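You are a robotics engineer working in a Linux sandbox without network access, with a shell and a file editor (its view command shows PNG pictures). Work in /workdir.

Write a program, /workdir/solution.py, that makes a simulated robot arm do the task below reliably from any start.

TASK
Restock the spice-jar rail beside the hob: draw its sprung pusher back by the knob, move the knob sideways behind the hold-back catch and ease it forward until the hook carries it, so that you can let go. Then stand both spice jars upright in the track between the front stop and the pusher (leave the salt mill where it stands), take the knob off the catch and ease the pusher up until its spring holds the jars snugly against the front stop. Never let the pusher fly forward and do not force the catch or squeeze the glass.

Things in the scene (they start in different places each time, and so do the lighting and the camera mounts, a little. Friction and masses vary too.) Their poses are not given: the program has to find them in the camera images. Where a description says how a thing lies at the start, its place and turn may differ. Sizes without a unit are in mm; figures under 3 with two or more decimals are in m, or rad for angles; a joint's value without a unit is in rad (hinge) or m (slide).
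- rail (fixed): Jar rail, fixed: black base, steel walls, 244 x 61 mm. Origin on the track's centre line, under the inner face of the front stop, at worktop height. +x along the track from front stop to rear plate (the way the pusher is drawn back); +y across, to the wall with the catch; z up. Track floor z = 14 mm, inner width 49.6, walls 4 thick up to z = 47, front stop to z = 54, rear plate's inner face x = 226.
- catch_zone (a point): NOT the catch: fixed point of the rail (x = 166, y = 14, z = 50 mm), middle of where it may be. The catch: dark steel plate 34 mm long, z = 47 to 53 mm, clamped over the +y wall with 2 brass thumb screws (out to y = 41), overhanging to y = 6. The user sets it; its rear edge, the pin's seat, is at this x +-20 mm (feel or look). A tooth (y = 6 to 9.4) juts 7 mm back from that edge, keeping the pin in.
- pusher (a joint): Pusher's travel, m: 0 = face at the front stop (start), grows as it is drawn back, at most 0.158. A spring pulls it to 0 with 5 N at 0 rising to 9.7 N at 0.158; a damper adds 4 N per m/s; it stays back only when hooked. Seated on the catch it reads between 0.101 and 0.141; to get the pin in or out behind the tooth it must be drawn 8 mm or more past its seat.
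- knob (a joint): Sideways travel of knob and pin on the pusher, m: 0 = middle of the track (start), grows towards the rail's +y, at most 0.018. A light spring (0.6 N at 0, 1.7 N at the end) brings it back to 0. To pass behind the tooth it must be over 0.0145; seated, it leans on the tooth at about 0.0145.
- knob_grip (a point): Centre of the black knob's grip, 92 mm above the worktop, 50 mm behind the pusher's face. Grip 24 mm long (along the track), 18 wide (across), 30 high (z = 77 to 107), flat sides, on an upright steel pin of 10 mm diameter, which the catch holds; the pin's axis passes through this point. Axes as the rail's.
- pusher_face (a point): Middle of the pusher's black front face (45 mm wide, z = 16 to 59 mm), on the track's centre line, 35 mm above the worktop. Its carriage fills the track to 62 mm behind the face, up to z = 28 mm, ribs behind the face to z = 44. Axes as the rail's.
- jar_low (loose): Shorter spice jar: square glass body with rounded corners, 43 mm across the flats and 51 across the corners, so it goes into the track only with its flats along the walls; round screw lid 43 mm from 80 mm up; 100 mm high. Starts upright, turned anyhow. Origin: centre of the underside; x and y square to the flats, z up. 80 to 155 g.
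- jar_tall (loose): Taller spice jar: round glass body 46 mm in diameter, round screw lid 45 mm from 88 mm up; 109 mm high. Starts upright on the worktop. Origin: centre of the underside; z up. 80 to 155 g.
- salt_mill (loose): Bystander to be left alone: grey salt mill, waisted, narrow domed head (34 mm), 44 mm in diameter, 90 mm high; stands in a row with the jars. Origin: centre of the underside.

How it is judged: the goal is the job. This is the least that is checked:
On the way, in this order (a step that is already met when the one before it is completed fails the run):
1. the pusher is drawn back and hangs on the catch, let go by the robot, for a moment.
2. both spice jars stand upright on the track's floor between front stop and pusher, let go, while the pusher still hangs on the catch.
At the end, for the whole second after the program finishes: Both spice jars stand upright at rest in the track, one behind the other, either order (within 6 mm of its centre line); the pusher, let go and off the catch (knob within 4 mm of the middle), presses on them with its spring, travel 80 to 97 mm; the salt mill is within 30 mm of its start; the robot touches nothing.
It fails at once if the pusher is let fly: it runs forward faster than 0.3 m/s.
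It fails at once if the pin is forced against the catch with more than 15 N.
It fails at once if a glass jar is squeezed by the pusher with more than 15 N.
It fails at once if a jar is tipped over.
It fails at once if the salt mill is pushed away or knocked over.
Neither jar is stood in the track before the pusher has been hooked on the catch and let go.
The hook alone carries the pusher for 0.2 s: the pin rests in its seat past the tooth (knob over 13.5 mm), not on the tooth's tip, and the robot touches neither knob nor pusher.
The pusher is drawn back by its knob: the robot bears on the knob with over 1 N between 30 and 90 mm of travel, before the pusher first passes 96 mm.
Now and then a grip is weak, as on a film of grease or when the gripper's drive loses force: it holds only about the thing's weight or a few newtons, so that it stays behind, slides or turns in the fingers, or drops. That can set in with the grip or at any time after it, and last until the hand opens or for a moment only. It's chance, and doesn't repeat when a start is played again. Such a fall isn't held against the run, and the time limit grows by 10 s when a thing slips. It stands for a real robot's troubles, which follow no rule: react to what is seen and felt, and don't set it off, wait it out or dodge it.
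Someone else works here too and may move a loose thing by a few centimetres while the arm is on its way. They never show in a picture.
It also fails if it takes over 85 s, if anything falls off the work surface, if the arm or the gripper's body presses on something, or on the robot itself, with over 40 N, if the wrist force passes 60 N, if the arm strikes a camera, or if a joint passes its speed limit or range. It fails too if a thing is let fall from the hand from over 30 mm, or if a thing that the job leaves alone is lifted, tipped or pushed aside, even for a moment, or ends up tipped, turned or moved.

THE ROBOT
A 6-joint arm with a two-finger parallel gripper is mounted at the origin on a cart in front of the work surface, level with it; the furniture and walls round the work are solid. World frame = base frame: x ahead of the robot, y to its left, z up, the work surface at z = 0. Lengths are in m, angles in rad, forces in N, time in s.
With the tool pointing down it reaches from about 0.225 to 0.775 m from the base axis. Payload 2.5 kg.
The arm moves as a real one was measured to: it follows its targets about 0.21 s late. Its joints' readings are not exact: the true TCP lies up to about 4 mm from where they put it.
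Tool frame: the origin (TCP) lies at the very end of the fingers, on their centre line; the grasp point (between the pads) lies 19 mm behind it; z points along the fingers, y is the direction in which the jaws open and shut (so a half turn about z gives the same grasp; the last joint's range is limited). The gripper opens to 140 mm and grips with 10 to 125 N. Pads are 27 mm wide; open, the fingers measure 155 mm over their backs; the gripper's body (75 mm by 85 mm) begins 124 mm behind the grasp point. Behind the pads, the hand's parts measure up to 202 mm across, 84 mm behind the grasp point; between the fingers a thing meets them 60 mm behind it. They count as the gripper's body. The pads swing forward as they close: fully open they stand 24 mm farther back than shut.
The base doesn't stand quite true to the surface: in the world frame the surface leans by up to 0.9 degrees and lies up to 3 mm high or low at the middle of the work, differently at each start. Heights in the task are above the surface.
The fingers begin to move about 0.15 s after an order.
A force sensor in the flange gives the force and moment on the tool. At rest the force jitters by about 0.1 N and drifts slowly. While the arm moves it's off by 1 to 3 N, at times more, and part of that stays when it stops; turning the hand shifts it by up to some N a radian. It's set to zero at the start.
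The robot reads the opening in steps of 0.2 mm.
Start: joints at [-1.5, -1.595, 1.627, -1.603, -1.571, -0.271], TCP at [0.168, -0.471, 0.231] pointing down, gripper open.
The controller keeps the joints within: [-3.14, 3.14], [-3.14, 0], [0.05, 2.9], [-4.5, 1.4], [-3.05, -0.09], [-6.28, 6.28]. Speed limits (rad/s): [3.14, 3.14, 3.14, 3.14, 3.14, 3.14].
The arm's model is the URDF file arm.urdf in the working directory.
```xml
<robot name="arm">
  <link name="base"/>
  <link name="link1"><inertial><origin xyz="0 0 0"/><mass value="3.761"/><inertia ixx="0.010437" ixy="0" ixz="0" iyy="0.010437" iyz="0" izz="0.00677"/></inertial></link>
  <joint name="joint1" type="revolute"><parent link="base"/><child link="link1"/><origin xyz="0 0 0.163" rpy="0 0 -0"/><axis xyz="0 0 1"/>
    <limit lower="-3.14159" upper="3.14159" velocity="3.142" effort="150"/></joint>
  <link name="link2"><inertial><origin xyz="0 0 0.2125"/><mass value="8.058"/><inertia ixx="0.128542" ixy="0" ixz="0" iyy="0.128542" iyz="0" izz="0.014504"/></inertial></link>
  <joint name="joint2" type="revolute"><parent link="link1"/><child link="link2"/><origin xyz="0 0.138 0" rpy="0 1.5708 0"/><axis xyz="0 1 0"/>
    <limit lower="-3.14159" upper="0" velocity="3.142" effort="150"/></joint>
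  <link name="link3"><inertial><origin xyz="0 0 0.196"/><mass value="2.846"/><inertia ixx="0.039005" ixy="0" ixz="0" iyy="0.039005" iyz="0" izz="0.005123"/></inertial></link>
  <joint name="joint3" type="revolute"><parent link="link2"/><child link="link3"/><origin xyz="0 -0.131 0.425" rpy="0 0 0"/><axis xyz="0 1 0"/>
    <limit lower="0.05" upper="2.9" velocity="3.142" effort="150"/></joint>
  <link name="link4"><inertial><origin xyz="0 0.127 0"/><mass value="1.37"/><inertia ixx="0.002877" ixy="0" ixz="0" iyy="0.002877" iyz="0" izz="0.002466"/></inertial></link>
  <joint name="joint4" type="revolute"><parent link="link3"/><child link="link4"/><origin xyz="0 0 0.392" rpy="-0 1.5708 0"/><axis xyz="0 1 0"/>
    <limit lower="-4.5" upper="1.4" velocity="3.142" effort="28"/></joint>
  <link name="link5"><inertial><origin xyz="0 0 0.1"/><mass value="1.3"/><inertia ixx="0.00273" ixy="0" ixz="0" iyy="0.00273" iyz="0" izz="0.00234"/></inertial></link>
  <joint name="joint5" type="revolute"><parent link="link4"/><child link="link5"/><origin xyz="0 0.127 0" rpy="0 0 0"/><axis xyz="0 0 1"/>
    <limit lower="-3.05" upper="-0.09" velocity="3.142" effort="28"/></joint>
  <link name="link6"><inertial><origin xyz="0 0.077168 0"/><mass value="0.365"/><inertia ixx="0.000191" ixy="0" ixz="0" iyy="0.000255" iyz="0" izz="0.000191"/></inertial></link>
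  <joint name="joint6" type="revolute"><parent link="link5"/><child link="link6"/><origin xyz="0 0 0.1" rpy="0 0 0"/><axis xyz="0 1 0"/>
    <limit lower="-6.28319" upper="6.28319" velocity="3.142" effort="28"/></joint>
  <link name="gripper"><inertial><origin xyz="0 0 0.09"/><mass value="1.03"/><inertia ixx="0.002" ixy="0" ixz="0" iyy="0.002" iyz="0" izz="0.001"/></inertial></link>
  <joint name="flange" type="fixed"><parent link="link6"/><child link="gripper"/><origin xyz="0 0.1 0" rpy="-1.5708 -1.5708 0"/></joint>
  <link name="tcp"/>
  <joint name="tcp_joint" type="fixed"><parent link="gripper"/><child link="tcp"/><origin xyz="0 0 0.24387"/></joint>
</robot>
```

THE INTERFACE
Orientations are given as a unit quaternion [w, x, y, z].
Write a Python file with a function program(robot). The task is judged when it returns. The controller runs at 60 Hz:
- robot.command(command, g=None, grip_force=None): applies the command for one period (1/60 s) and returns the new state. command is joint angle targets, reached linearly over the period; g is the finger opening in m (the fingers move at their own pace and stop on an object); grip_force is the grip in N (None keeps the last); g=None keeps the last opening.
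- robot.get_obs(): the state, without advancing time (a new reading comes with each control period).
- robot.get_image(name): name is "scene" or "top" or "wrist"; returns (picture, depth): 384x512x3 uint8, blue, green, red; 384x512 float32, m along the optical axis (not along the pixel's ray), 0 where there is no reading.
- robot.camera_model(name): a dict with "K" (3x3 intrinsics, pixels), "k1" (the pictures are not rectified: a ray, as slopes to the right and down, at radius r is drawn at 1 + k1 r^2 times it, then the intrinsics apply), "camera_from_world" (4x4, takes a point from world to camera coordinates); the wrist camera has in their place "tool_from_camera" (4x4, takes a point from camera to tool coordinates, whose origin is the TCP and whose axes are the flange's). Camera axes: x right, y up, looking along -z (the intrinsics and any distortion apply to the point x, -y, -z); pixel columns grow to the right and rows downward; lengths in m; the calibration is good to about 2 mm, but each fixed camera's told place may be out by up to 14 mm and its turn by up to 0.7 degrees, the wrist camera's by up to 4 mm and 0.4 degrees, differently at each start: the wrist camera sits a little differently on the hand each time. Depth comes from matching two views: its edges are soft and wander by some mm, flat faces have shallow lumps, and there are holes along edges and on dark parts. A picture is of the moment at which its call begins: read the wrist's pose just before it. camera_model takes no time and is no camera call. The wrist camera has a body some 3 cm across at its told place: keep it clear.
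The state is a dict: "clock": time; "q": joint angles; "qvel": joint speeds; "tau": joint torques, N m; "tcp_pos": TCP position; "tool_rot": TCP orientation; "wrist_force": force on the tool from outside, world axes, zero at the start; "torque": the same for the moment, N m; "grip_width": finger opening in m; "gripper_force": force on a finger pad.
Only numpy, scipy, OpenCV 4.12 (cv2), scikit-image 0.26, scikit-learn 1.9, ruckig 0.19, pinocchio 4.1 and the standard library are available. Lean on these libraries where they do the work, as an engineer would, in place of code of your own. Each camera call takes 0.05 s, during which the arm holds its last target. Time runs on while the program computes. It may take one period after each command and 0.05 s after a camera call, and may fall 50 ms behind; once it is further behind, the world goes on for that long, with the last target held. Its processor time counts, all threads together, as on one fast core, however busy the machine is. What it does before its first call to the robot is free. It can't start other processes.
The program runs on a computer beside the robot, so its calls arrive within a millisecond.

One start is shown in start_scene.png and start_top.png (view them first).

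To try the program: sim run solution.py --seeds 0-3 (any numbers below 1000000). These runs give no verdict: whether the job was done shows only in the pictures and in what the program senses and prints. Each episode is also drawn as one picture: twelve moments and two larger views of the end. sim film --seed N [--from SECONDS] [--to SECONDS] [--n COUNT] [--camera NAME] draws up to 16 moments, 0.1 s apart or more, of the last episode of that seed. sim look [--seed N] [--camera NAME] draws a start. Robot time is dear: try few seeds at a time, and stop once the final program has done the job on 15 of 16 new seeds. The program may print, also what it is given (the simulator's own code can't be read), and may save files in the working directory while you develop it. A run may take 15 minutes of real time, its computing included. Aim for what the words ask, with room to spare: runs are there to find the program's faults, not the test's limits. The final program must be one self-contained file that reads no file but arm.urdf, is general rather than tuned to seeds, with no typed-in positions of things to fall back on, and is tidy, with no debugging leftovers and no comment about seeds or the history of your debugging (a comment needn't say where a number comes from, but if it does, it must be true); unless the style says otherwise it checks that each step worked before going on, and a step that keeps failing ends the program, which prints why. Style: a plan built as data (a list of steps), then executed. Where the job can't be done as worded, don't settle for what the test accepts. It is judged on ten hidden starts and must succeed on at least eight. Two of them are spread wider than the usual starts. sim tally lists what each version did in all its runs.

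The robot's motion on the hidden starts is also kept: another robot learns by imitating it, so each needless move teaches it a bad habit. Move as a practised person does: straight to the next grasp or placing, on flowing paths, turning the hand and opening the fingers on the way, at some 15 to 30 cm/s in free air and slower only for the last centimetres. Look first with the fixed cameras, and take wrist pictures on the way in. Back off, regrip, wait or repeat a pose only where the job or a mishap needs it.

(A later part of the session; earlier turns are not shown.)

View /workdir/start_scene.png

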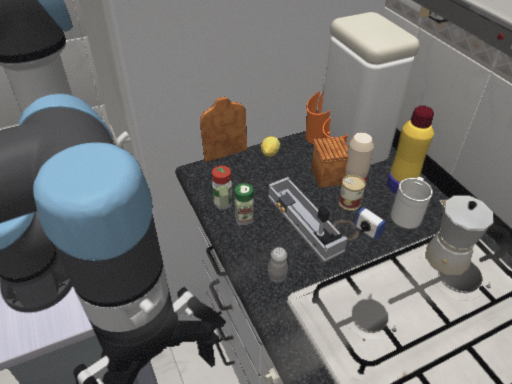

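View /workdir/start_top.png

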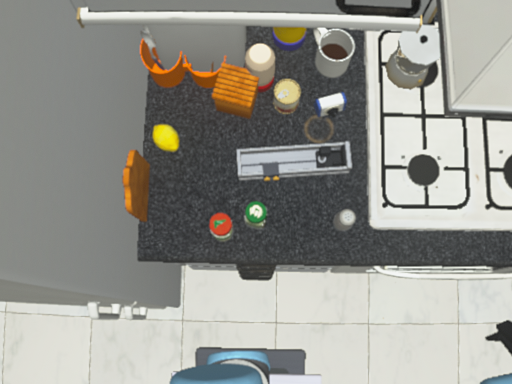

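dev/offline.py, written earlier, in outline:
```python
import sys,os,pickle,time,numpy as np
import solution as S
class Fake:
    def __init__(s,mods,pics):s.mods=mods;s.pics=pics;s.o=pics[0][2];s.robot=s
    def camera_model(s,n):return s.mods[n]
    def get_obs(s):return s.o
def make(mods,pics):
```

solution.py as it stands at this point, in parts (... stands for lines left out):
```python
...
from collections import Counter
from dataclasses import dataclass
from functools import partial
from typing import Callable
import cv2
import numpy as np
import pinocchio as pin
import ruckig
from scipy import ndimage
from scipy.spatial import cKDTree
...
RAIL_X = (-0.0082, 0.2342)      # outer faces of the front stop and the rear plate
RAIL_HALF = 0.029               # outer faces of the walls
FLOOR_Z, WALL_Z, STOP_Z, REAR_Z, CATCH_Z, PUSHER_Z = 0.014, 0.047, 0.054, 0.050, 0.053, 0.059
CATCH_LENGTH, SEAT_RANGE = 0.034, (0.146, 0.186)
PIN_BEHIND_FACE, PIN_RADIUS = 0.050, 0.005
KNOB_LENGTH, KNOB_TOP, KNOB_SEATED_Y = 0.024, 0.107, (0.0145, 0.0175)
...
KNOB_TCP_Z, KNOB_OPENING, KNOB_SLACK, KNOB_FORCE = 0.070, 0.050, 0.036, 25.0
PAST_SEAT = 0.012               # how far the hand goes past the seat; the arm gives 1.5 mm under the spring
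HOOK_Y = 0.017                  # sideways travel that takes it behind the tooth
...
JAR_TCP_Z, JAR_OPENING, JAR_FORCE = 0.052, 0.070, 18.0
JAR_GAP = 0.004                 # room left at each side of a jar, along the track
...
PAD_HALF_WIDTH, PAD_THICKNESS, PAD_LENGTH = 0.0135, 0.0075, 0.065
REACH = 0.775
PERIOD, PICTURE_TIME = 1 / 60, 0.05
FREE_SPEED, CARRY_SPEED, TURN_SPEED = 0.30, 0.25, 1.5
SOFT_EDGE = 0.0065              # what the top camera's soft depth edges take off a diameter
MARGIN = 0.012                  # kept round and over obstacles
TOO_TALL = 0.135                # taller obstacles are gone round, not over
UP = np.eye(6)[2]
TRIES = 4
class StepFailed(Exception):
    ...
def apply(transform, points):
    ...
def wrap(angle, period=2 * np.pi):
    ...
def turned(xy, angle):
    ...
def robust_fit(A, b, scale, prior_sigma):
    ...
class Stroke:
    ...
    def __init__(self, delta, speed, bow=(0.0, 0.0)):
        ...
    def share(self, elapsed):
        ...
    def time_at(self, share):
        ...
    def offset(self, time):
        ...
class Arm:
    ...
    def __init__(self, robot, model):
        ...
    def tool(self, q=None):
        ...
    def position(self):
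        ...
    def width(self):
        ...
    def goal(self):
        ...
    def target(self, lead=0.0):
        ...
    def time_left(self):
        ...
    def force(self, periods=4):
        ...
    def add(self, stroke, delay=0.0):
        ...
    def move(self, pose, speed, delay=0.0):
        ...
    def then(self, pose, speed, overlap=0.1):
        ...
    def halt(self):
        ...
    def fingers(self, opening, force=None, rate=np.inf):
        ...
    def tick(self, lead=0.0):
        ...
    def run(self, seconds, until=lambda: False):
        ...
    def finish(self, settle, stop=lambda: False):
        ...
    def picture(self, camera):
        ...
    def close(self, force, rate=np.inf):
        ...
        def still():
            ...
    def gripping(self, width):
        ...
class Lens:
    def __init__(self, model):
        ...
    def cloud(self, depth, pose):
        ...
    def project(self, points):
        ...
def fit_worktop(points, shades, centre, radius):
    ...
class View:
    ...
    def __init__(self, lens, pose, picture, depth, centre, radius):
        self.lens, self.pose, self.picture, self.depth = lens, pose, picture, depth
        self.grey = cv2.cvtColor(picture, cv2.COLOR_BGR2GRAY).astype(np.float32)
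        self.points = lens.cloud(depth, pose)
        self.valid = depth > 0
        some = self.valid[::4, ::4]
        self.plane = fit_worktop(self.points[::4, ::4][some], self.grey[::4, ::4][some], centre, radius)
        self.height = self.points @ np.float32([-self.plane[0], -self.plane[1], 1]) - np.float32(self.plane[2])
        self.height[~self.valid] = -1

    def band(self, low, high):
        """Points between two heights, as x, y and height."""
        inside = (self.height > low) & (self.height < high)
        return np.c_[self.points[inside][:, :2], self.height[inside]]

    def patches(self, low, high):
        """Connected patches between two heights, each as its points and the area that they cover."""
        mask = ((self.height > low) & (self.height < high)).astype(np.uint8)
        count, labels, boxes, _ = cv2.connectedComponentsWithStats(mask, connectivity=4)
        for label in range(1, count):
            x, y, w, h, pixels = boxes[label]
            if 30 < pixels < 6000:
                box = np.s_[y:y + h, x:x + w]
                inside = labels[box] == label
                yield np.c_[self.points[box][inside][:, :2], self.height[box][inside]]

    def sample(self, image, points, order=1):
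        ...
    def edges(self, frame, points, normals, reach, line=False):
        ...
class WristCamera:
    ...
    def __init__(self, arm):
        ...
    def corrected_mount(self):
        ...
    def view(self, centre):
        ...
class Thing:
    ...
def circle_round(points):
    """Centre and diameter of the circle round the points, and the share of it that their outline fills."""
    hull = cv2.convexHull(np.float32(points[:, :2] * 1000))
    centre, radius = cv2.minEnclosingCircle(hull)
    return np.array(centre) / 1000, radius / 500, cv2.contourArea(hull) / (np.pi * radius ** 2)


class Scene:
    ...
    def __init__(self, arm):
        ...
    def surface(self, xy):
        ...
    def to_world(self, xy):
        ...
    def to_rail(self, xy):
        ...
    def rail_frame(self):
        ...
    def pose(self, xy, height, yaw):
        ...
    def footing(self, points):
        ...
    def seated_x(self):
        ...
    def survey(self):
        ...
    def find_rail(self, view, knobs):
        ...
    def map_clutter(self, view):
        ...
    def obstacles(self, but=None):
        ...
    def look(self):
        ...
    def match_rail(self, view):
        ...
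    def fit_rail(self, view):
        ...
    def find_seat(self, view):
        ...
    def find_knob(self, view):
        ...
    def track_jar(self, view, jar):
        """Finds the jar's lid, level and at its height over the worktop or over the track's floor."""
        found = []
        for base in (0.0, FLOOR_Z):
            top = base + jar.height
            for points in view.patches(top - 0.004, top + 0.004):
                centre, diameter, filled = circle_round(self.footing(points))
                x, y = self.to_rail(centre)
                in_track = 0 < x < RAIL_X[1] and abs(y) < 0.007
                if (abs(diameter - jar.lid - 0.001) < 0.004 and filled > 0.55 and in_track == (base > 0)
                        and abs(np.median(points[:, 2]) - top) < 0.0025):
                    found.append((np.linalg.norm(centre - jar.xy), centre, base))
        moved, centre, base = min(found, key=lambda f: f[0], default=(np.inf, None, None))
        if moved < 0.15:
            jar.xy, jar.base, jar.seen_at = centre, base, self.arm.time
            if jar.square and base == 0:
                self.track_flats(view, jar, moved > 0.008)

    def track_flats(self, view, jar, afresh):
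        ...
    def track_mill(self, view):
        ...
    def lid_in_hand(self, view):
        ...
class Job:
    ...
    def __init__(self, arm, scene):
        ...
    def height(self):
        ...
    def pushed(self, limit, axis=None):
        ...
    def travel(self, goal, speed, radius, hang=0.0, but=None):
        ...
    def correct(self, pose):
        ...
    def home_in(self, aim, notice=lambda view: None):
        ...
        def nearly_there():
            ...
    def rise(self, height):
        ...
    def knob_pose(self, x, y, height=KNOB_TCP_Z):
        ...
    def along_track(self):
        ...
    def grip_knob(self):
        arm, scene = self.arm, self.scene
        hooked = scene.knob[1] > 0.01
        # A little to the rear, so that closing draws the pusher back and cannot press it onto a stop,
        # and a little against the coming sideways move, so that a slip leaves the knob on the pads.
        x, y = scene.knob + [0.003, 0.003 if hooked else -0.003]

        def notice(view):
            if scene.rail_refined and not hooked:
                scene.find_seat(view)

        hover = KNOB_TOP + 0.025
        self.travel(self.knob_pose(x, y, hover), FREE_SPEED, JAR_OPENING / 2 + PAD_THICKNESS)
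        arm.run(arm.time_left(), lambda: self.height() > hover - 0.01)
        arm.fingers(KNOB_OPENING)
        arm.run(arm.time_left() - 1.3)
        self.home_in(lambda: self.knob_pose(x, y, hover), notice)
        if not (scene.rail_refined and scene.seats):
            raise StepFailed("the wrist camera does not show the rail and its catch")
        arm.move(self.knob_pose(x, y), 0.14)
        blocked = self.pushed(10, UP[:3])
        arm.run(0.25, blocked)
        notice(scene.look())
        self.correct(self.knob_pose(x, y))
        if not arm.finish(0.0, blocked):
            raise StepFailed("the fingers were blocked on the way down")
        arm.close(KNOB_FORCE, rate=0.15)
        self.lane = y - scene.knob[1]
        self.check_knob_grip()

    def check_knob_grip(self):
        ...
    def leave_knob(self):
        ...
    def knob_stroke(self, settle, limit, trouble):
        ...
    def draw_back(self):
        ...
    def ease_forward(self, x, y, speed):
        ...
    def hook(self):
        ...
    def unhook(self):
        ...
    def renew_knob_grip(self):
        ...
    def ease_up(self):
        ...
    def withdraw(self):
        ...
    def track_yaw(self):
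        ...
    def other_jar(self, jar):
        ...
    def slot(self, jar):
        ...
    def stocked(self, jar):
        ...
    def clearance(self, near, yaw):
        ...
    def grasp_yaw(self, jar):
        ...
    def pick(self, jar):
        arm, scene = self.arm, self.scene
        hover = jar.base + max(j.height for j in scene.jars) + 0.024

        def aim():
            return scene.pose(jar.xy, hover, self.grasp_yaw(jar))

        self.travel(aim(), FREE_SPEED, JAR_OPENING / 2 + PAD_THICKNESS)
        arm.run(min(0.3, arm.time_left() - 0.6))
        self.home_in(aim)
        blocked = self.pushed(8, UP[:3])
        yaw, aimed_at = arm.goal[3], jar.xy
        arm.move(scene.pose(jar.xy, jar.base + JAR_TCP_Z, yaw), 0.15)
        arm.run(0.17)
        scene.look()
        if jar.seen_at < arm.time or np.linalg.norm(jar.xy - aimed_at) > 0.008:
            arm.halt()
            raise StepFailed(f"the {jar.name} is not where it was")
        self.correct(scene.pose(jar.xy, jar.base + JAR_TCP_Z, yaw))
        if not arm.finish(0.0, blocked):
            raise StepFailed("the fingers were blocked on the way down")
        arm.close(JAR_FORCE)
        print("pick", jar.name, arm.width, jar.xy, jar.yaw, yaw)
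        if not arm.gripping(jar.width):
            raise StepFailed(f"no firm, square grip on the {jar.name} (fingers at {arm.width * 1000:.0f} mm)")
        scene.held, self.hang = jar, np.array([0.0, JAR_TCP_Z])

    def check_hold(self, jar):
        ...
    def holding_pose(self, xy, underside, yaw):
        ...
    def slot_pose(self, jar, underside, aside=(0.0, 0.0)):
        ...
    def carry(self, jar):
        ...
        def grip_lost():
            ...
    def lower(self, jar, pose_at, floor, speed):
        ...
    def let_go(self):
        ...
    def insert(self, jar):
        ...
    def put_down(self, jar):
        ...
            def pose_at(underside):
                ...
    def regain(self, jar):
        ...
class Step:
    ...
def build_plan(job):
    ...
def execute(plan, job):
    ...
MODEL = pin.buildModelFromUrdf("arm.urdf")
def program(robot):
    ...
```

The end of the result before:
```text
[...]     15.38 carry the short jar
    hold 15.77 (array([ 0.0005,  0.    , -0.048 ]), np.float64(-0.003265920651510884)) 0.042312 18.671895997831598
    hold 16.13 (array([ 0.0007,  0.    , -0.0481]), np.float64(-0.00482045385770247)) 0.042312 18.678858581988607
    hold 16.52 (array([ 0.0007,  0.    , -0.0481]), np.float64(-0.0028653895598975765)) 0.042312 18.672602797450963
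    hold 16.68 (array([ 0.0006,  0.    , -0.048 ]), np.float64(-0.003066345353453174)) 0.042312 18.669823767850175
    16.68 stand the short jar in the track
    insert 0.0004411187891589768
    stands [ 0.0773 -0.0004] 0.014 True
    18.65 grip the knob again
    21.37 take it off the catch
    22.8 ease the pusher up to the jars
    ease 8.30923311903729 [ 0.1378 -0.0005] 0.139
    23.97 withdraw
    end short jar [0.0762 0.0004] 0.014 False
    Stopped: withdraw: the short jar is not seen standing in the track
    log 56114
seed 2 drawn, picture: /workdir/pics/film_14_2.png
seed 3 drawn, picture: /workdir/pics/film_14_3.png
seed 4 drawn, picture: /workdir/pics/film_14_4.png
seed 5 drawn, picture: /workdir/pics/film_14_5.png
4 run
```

```bash
cd /workdir; cat > dev/t4.py <<'E'
from offline import *
import cv2
ims=[]
for key in ('82726','61013'):
    d=pickle.load(open(f'dev/data/r{key}.pkl','rb'));arm,left=make(d['mods'],d['pics']);sc=S.Scene(arm)
    while left:v=sc.look()
    g=cv2.morphologyEx(v.height,cv2.MORPH_GRADIENT,None)
    m=(abs(v.height-.114)<.004)
    z=np.dstack([m*255,(m&(g<.004))*255,(abs(v.height-.123)<.004)*255]).astype(np.uint8)
    ims.append(np.hstack([v.picture[130:300,180:440],z[130:300,180:440]]))
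cv2.imwrite('dev/a.png',cv2.resize(np.vstack(ims),None,fx=3,fy=3,interpolation=0))
E
python3 dev/t4.py; python3 dev/plot.py 82726 0 28 dev/b.png
```

View /workdir/dev/a.png

View /workdir/dev/b.png

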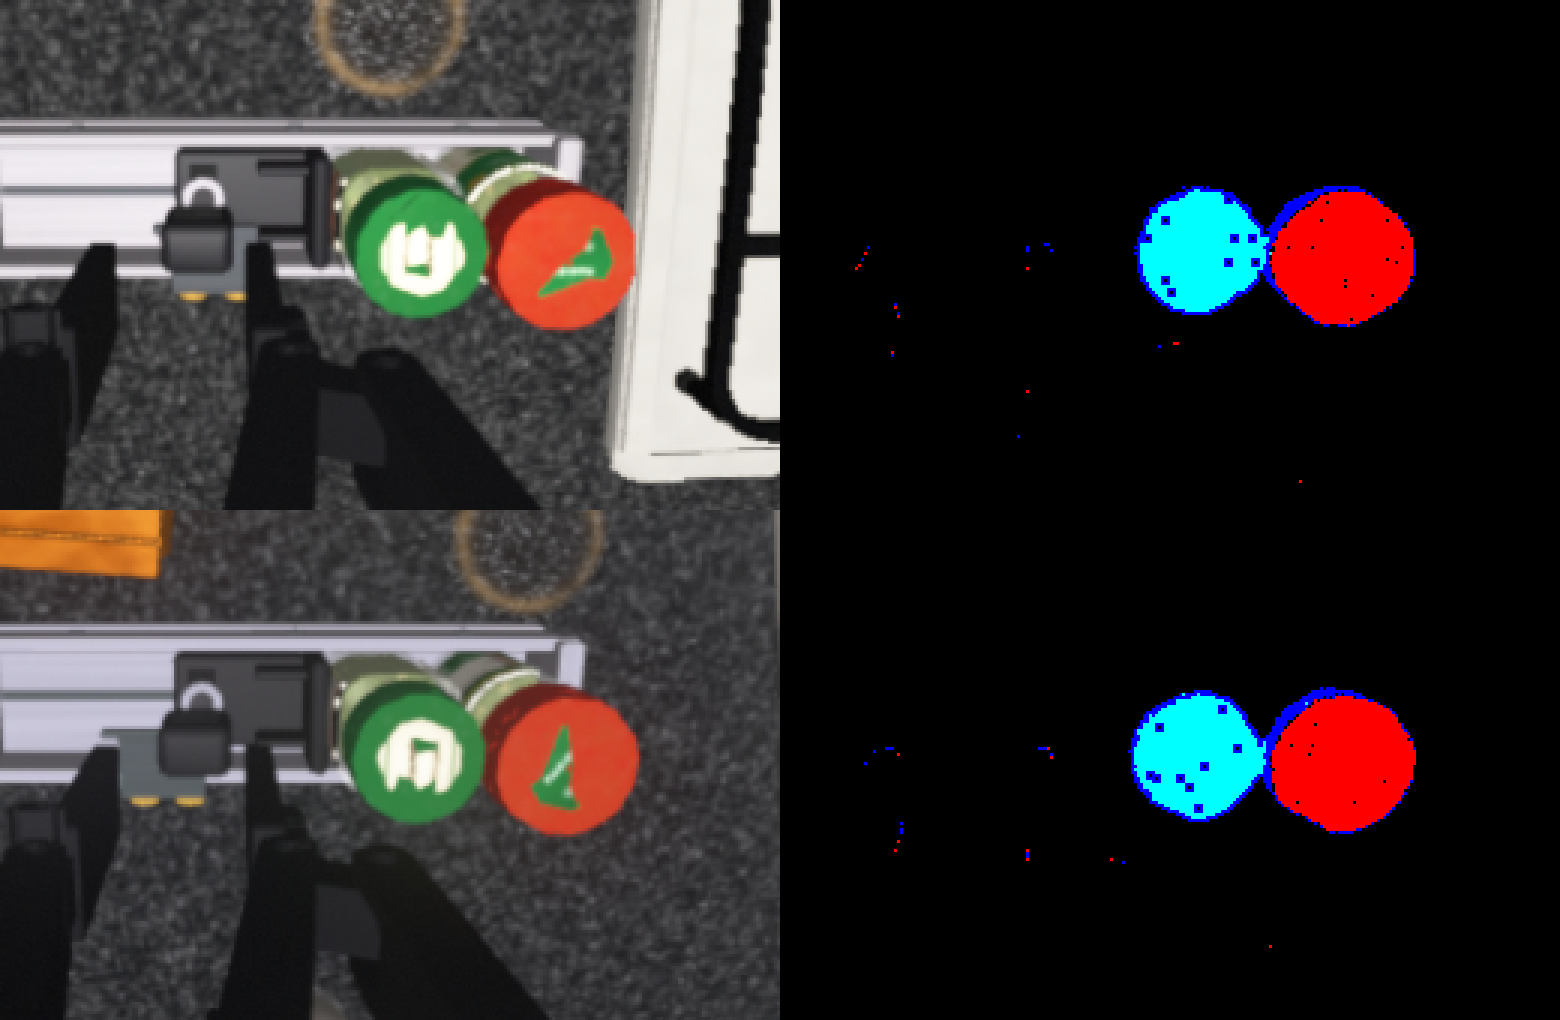

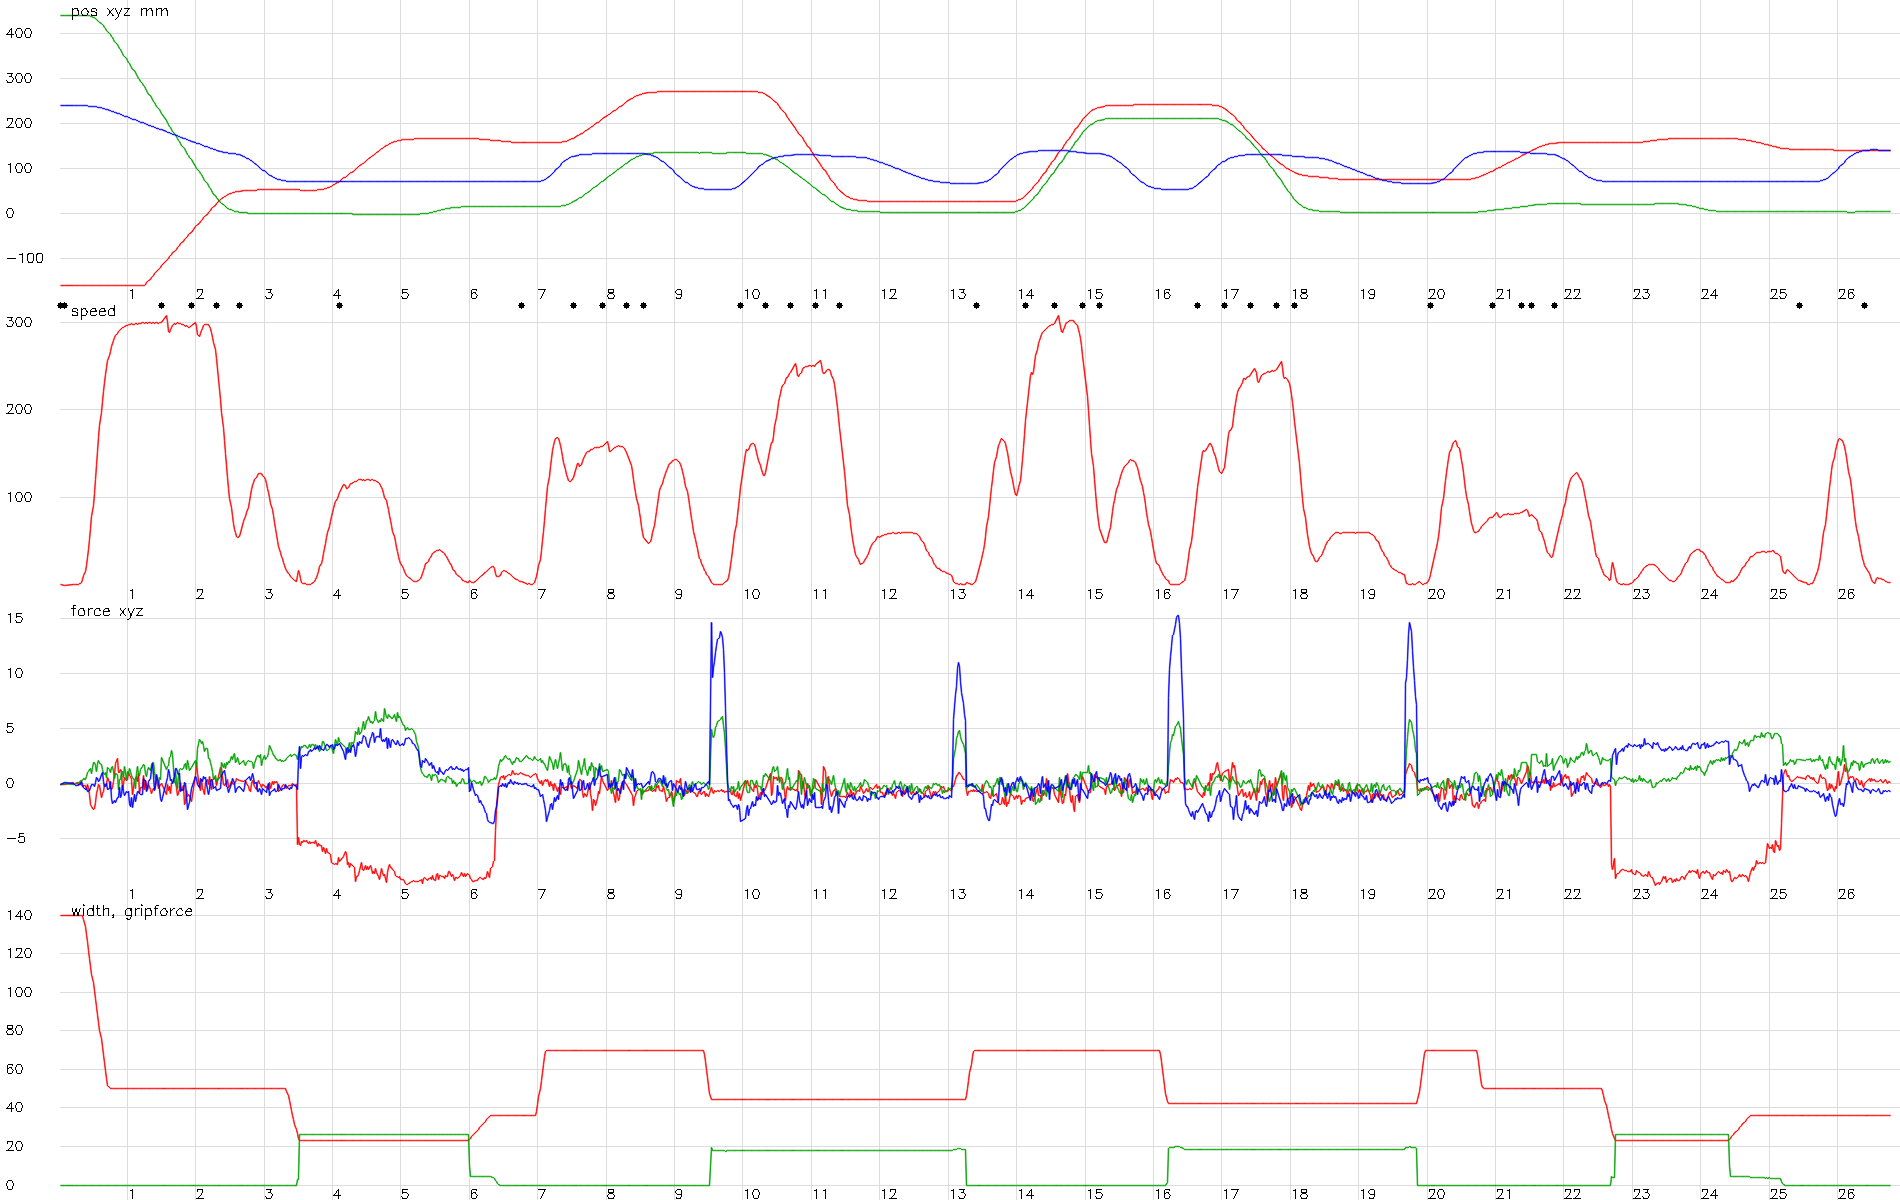

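```bash
cd /workdir; python3 - <<'E'
s=open('solution.py').read()
def rep(a,b):
    global s
    assert s.count(a)==1,a
    s=s.replace(a,b)
rep('''    def patches(self, low, high):
        """Connected patches between two heights, each as its points and the area that they cover."""
        mask = ((self.height > low) & (self.height < high)).astype(np.uint8)
''','''    def patches(self, low, high, level=False):
        """Connected patches between two heights, of level ground only if asked, each as x, y and height."""
        mask = ((self.height > low) & (self.height < high) & (self.level if level else True)).astype(np.uint8)
''')
rep("        self.height[~self.valid] = -1\n","        self.height[~self.valid] = -1\n        self.level = cv2.morphologyEx(self.height, cv2.MORPH_GRADIENT, None) < 0.004\n")
rep("view.patches(top - 0.004, top + 0.004)","view.patches(top - 0.004, top + 0.004, level=True)")
rep("abs(diameter - jar.lid - 0.001) < 0.004","abs(diameter - jar.lid + 0.001) < 0.004")
rep('''    return np.array(centre) / 1000, radius / 500, cv2.contourArea(hull) / (np.pi * radius ** 2)
''','''    moments = cv2.moments(hull)
    filled = moments["m00"] / (np.pi * radius ** 2)
    if filled > 0.85:
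        centre = moments["m10"] / moments["m00"], moments["m01"] / moments["m00"]
    return np.array(centre) / 1000, radius / 500, filled
''')
rep('''        if not arm.finish(0.0, blocked):
            raise StepFailed("the fingers were blocked on the way down")
        arm.close(JAR_FORCE)''','''        if not arm.finish(0.06, blocked):
            raise StepFailed("the fingers were blocked on the way down")
        arm.close(JAR_FORCE)''')
open('solution.py','w').write(s)
E
cat > dev/t5.py <<'E'
from offline import *
for key in sys.argv[1:]:
    d=pickle.load(open(f'dev/data/r{key}.pkl','rb'));arm,left=make(d['mods'],d['pics']);sc=S.Scene(arm)
    while left:
        v=sc.look();out=''
        for j in sc.jars:
            for b in (0,.014):
                for p in v.patches(b+j.height-.004,b+j.height+.004,True):
                    c,dm,f=S.circle_round(sc.footing(p))
                    if np.linalg.norm(c-j.xy)<.015 and dm>.03:out+=f' | {j.name[:2]} {(sc.to_rail(c)*1e3).round(1)} d{dm*1e3:.1f} f{f:.2f} h{np.median(p[:,2])*1e3:.1f} {"ok" if j.seen_at==arm.time else "--"}'
        print(round(arm.state['clock'],1),(sc.rail_pose*[1e3,1e3,57.3]).round(1),out,'mill' if sc.mill.seen_at==arm.time else '',sc.jars[0].yaw and round(np.degrees(sc.jars[0].yaw)))
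E
python3 dev/t5.py 82726 30348
```

```text
1.5 [ 609.2 -215.7   86. ]  | sh [218.  195.7] d37.6 f0.64 h100.6 -- mill None
1.9 [ 616.6 -208.6   88.1]  | ta [267.6 133.2] d41.0 f0.83 h109.0 ok  None
2.3 [ 616.6 -208.2   88.1]  | ta [269.9 130.5] d41.9 f0.71 h109.1 ok  None
2.6 [ 617.2 -208.2   88.2]  | ta [273.6 124.4] d35.1 f0.33 h109.2 --  None
4.1 [ 617.7 -207.8   88.2]   None
6.8 [ 617.5 -207.4   88.3]   None
7.5 [ 617.2 -207.1   88.1]   None
8.0 [ 617.8 -206.9   88.1]  | ta [268.9 132.5] d42.4 f0.90 h109.1 ok mill None
8.3 [ 617.8 -207.2   88. ]  | sh [240.3 209.6] d39.6 f0.83 h100.6 ok | ta [269.  133.1] d41.2 f0.93 h109.2 ok  12
8.6 [ 617.4 -207.8   88.1]  | sh [241.2 208.9] d39.6 f0.94 h100.7 ok | ta [269.9 133.3] d41.3 f0.95 h109.2 ok  10
10.0 [ 616.7 -207.7   88.1]  | sh [240.8 208.6] d40.6 f0.94 h100.8 ok | ta [270.  132.3] d42.8 f0.86 h119.7 --  12
10.3 [ 617.1 -207.8   88.1]  | sh [240.7 208.9] d40.2 f0.92 h100.8 ok  10
10.7 [ 617.3 -207.7   88.1]  | sh [239.2 208.4] d41.3 f0.88 h100.7 ok  12
11.1 [ 617.2 -209.    88.1]  | sh [238.  210.1] d40.2 f0.61 h100.6 ok mill 12
11.4 [ 617.2 -208.9   88. ]  mill 12
13.4 [ 617.  -209.2   88. ]  mill 12
14.1 [ 617.2 -209.2   88. ]  mill 12
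14.6 [ 617.1 -209.    88.2]  | sh [243.8 202.3] d35.5 f0.36 h100.7 -- mill 12
15.0 [ 616.6 -208.1   88.1]  | sh [239.9 208.8] d39.7 f0.79 h100.8 ok  12
15.2 [ 616.7 -208.    88.1]  | sh [240.3 209.6] d40.1 f0.92 h100.8 ok  14
16.6 [ 616.3 -207.7   88.3]  | sh [240.8 208.7] d42.4 f0.89 h111.1 -- | ta [240.8 208.6] d43.1 f0.88 h111.0 ok  14
17.0 [ 616.7 -208.    88.1]   14
17.4 [ 616.7 -208.7   88. ]  mill 14
17.8 [ 617.1 -209.1   88.2]  mill 14
18.1 [ 617.4 -209.    88.2]  mill 14
20.1 [ 617.1 -208.7   88. ]  mill 14
20.9 [ 617.6 -208.9   88.2]  mill 14
21.4 [ 617.8 -208.6   88.2]  mill 14
21.5 [ 617.8 -208.2   88.1]  mill 14
21.9 [ 617.8 -207.9   88.1]   14
25.4 [ 618.2 -208.1   88.2]   14
26.4 [ 617.9 -208.    88.1]   14
1.6 [ 596.8 -119.4   78. ]  | sh [13.2 92.5] d41.2 f0.89 h100.7 ok | ta [-91.6 108.2] d41.8 f0.89 h109.4 ok mill 72
2.0 [ 592.7 -126.3   79.9]  | sh [19.1 68.7] d38.9 f0.85 h100.9 ok | ta [-73.4 105.3] d39.0 f0.34 h109.4 --  62
2.3 [ 592.6 -125.7   79.8]  | sh [20.3 69.4] d39.7 f0.92 h100.8 ok | ta [-87.2  99.4] d31.3 f0.27 h109.3 --  70
2.7 [ 592.3 -125.8   79.8]  | sh [30.3 66.4] d33.6 f0.32 h100.5 -- | ta [-84.8  98.4] d34.3 f0.31 h109.2 --  70
4.1 [ 592.6 -125.    79.9]  | sh [24.2 71.9] d40.0 f0.42 h100.8 -- | ta [-78.4 103.5] d41.0 f0.41 h109.1 --  70
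7.0 [ 591.9 -125.    79.8]  | sh [22.3 69. ] d41.9 f0.92 h100.7 ok  70
7.7 [ 590.9 -125.6   79.7]  | sh [22.7 68.3] d40.7 f0.92 h100.8 ok | ta [-75.2 104.9] d42.7 f0.87 h109.3 ok  68
8.1 [ 591.  -126.4   79.8]  | sh [22.6 67. ] d38.9 f0.85 h100.7 ok | ta [-75.  105.2] d42.9 f0.89 h109.3 ok  68
8.3 [ 591.6 -126.2   79.8]  | sh [21.3 69.7] d39.9 f0.94 h100.9 ok | ta [-76.6 105.3] d41.7 f0.91 h109.3 ok  70
9.8 [ 591.7 -126.3   79.8]  | sh [21.  69.5] d42.0 f0.91 h111.2 -- | ta [-76.2 106. ] d44.0 f0.91 h109.3 ok  70
10.2 [ 591.7 -126.4   79.7]  | ta [-76.4 105.8] d42.4 f0.92 h109.2 ok  70
10.5 [ 592.  -125.9   79.3]  | ta [-77.4 105.2] d42.6 f0.91 h109.3 ok  70
10.9 [ 592.5 -126.2   79.6]  | ta [-77.2 106. ] d42.5 f0.93 h109.3 ok  70
11.2 [ 592.1 -126.2   79.5]  | ta [-77.7 105.7] d43.2 f0.91 h109.4 ok  70
13.1 [ 591.5 -126.    79.5]  | sh [24.1 -0.7] d40.9 f0.94 h114.9 ok | ta [-77.6 105.6] d44.3 f0.92 h109.3 ok  70
13.8 [ 591.6 -127.1   79.7]  | sh [24.7 -0.3] d39.9 f0.94 h114.9 ok | ta [-76.5 105.7] d42.4 f0.91 h109.4 ok  70
14.1 [ 590.5 -127.7   79.7]  | ta [-76.9 105.7] d41.8 f0.92 h109.4 ok  70
14.3 [ 590.7 -128.    79.8]  | ta [-76.8 106.7] d41.6 f0.93 h109.4 ok  70
15.8 [ 590.7 -128.    79.8]  | ta [-76.4 106.7] d42.9 f0.86 h119.7 --  70
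16.1 [ 590.7 -128.    79.8]   70
16.5 [ 591.5 -126.1   79.7]  | sh [23.4  0.5] d41.0 f0.92 h114.8 ok  70
16.9 [ 592.4 -126.3   79.8]  | sh [24.6  0.4] d41.3 f0.92 h114.9 ok  70
17.1 [ 593.  -126.3   79.8]  | sh [24.7  1.1] d40.5 f0.93 h114.9 ok  70
19.1 [ 591.4 -126.    79.6]  | sh [25.2 -0.5] d41.6 f0.92 h114.9 ok mill 70
20.0 [ 592.8 -125.8   80.1]  | sh [24.9 -0.1] d39.9 f0.93 h114.9 ok  70
20.4 [ 593.1 -125.    80.1]  | sh [25.6 -0.7] d40.4 f0.93 h114.9 ok  70
20.6 [ 593.1 -124.7   80.1]  | sh [25.1 -0.3] d40.8 f0.93 h114.8 ok  70
20.9 [ 592.6 -125.    79.9]  | sh [25.9 -0.8] d40.6 f0.93 h114.8 ok  70
24.9 [ 592.9 -125.3   79.9]  | sh [22.9  0.1] d42.1 f0.88 h114.9 ok  70
25.9 [ 593.1 -125.2   79.9]  | sh [23.  -0.1] d40.6 f0.90 h114.9 ok  70
```

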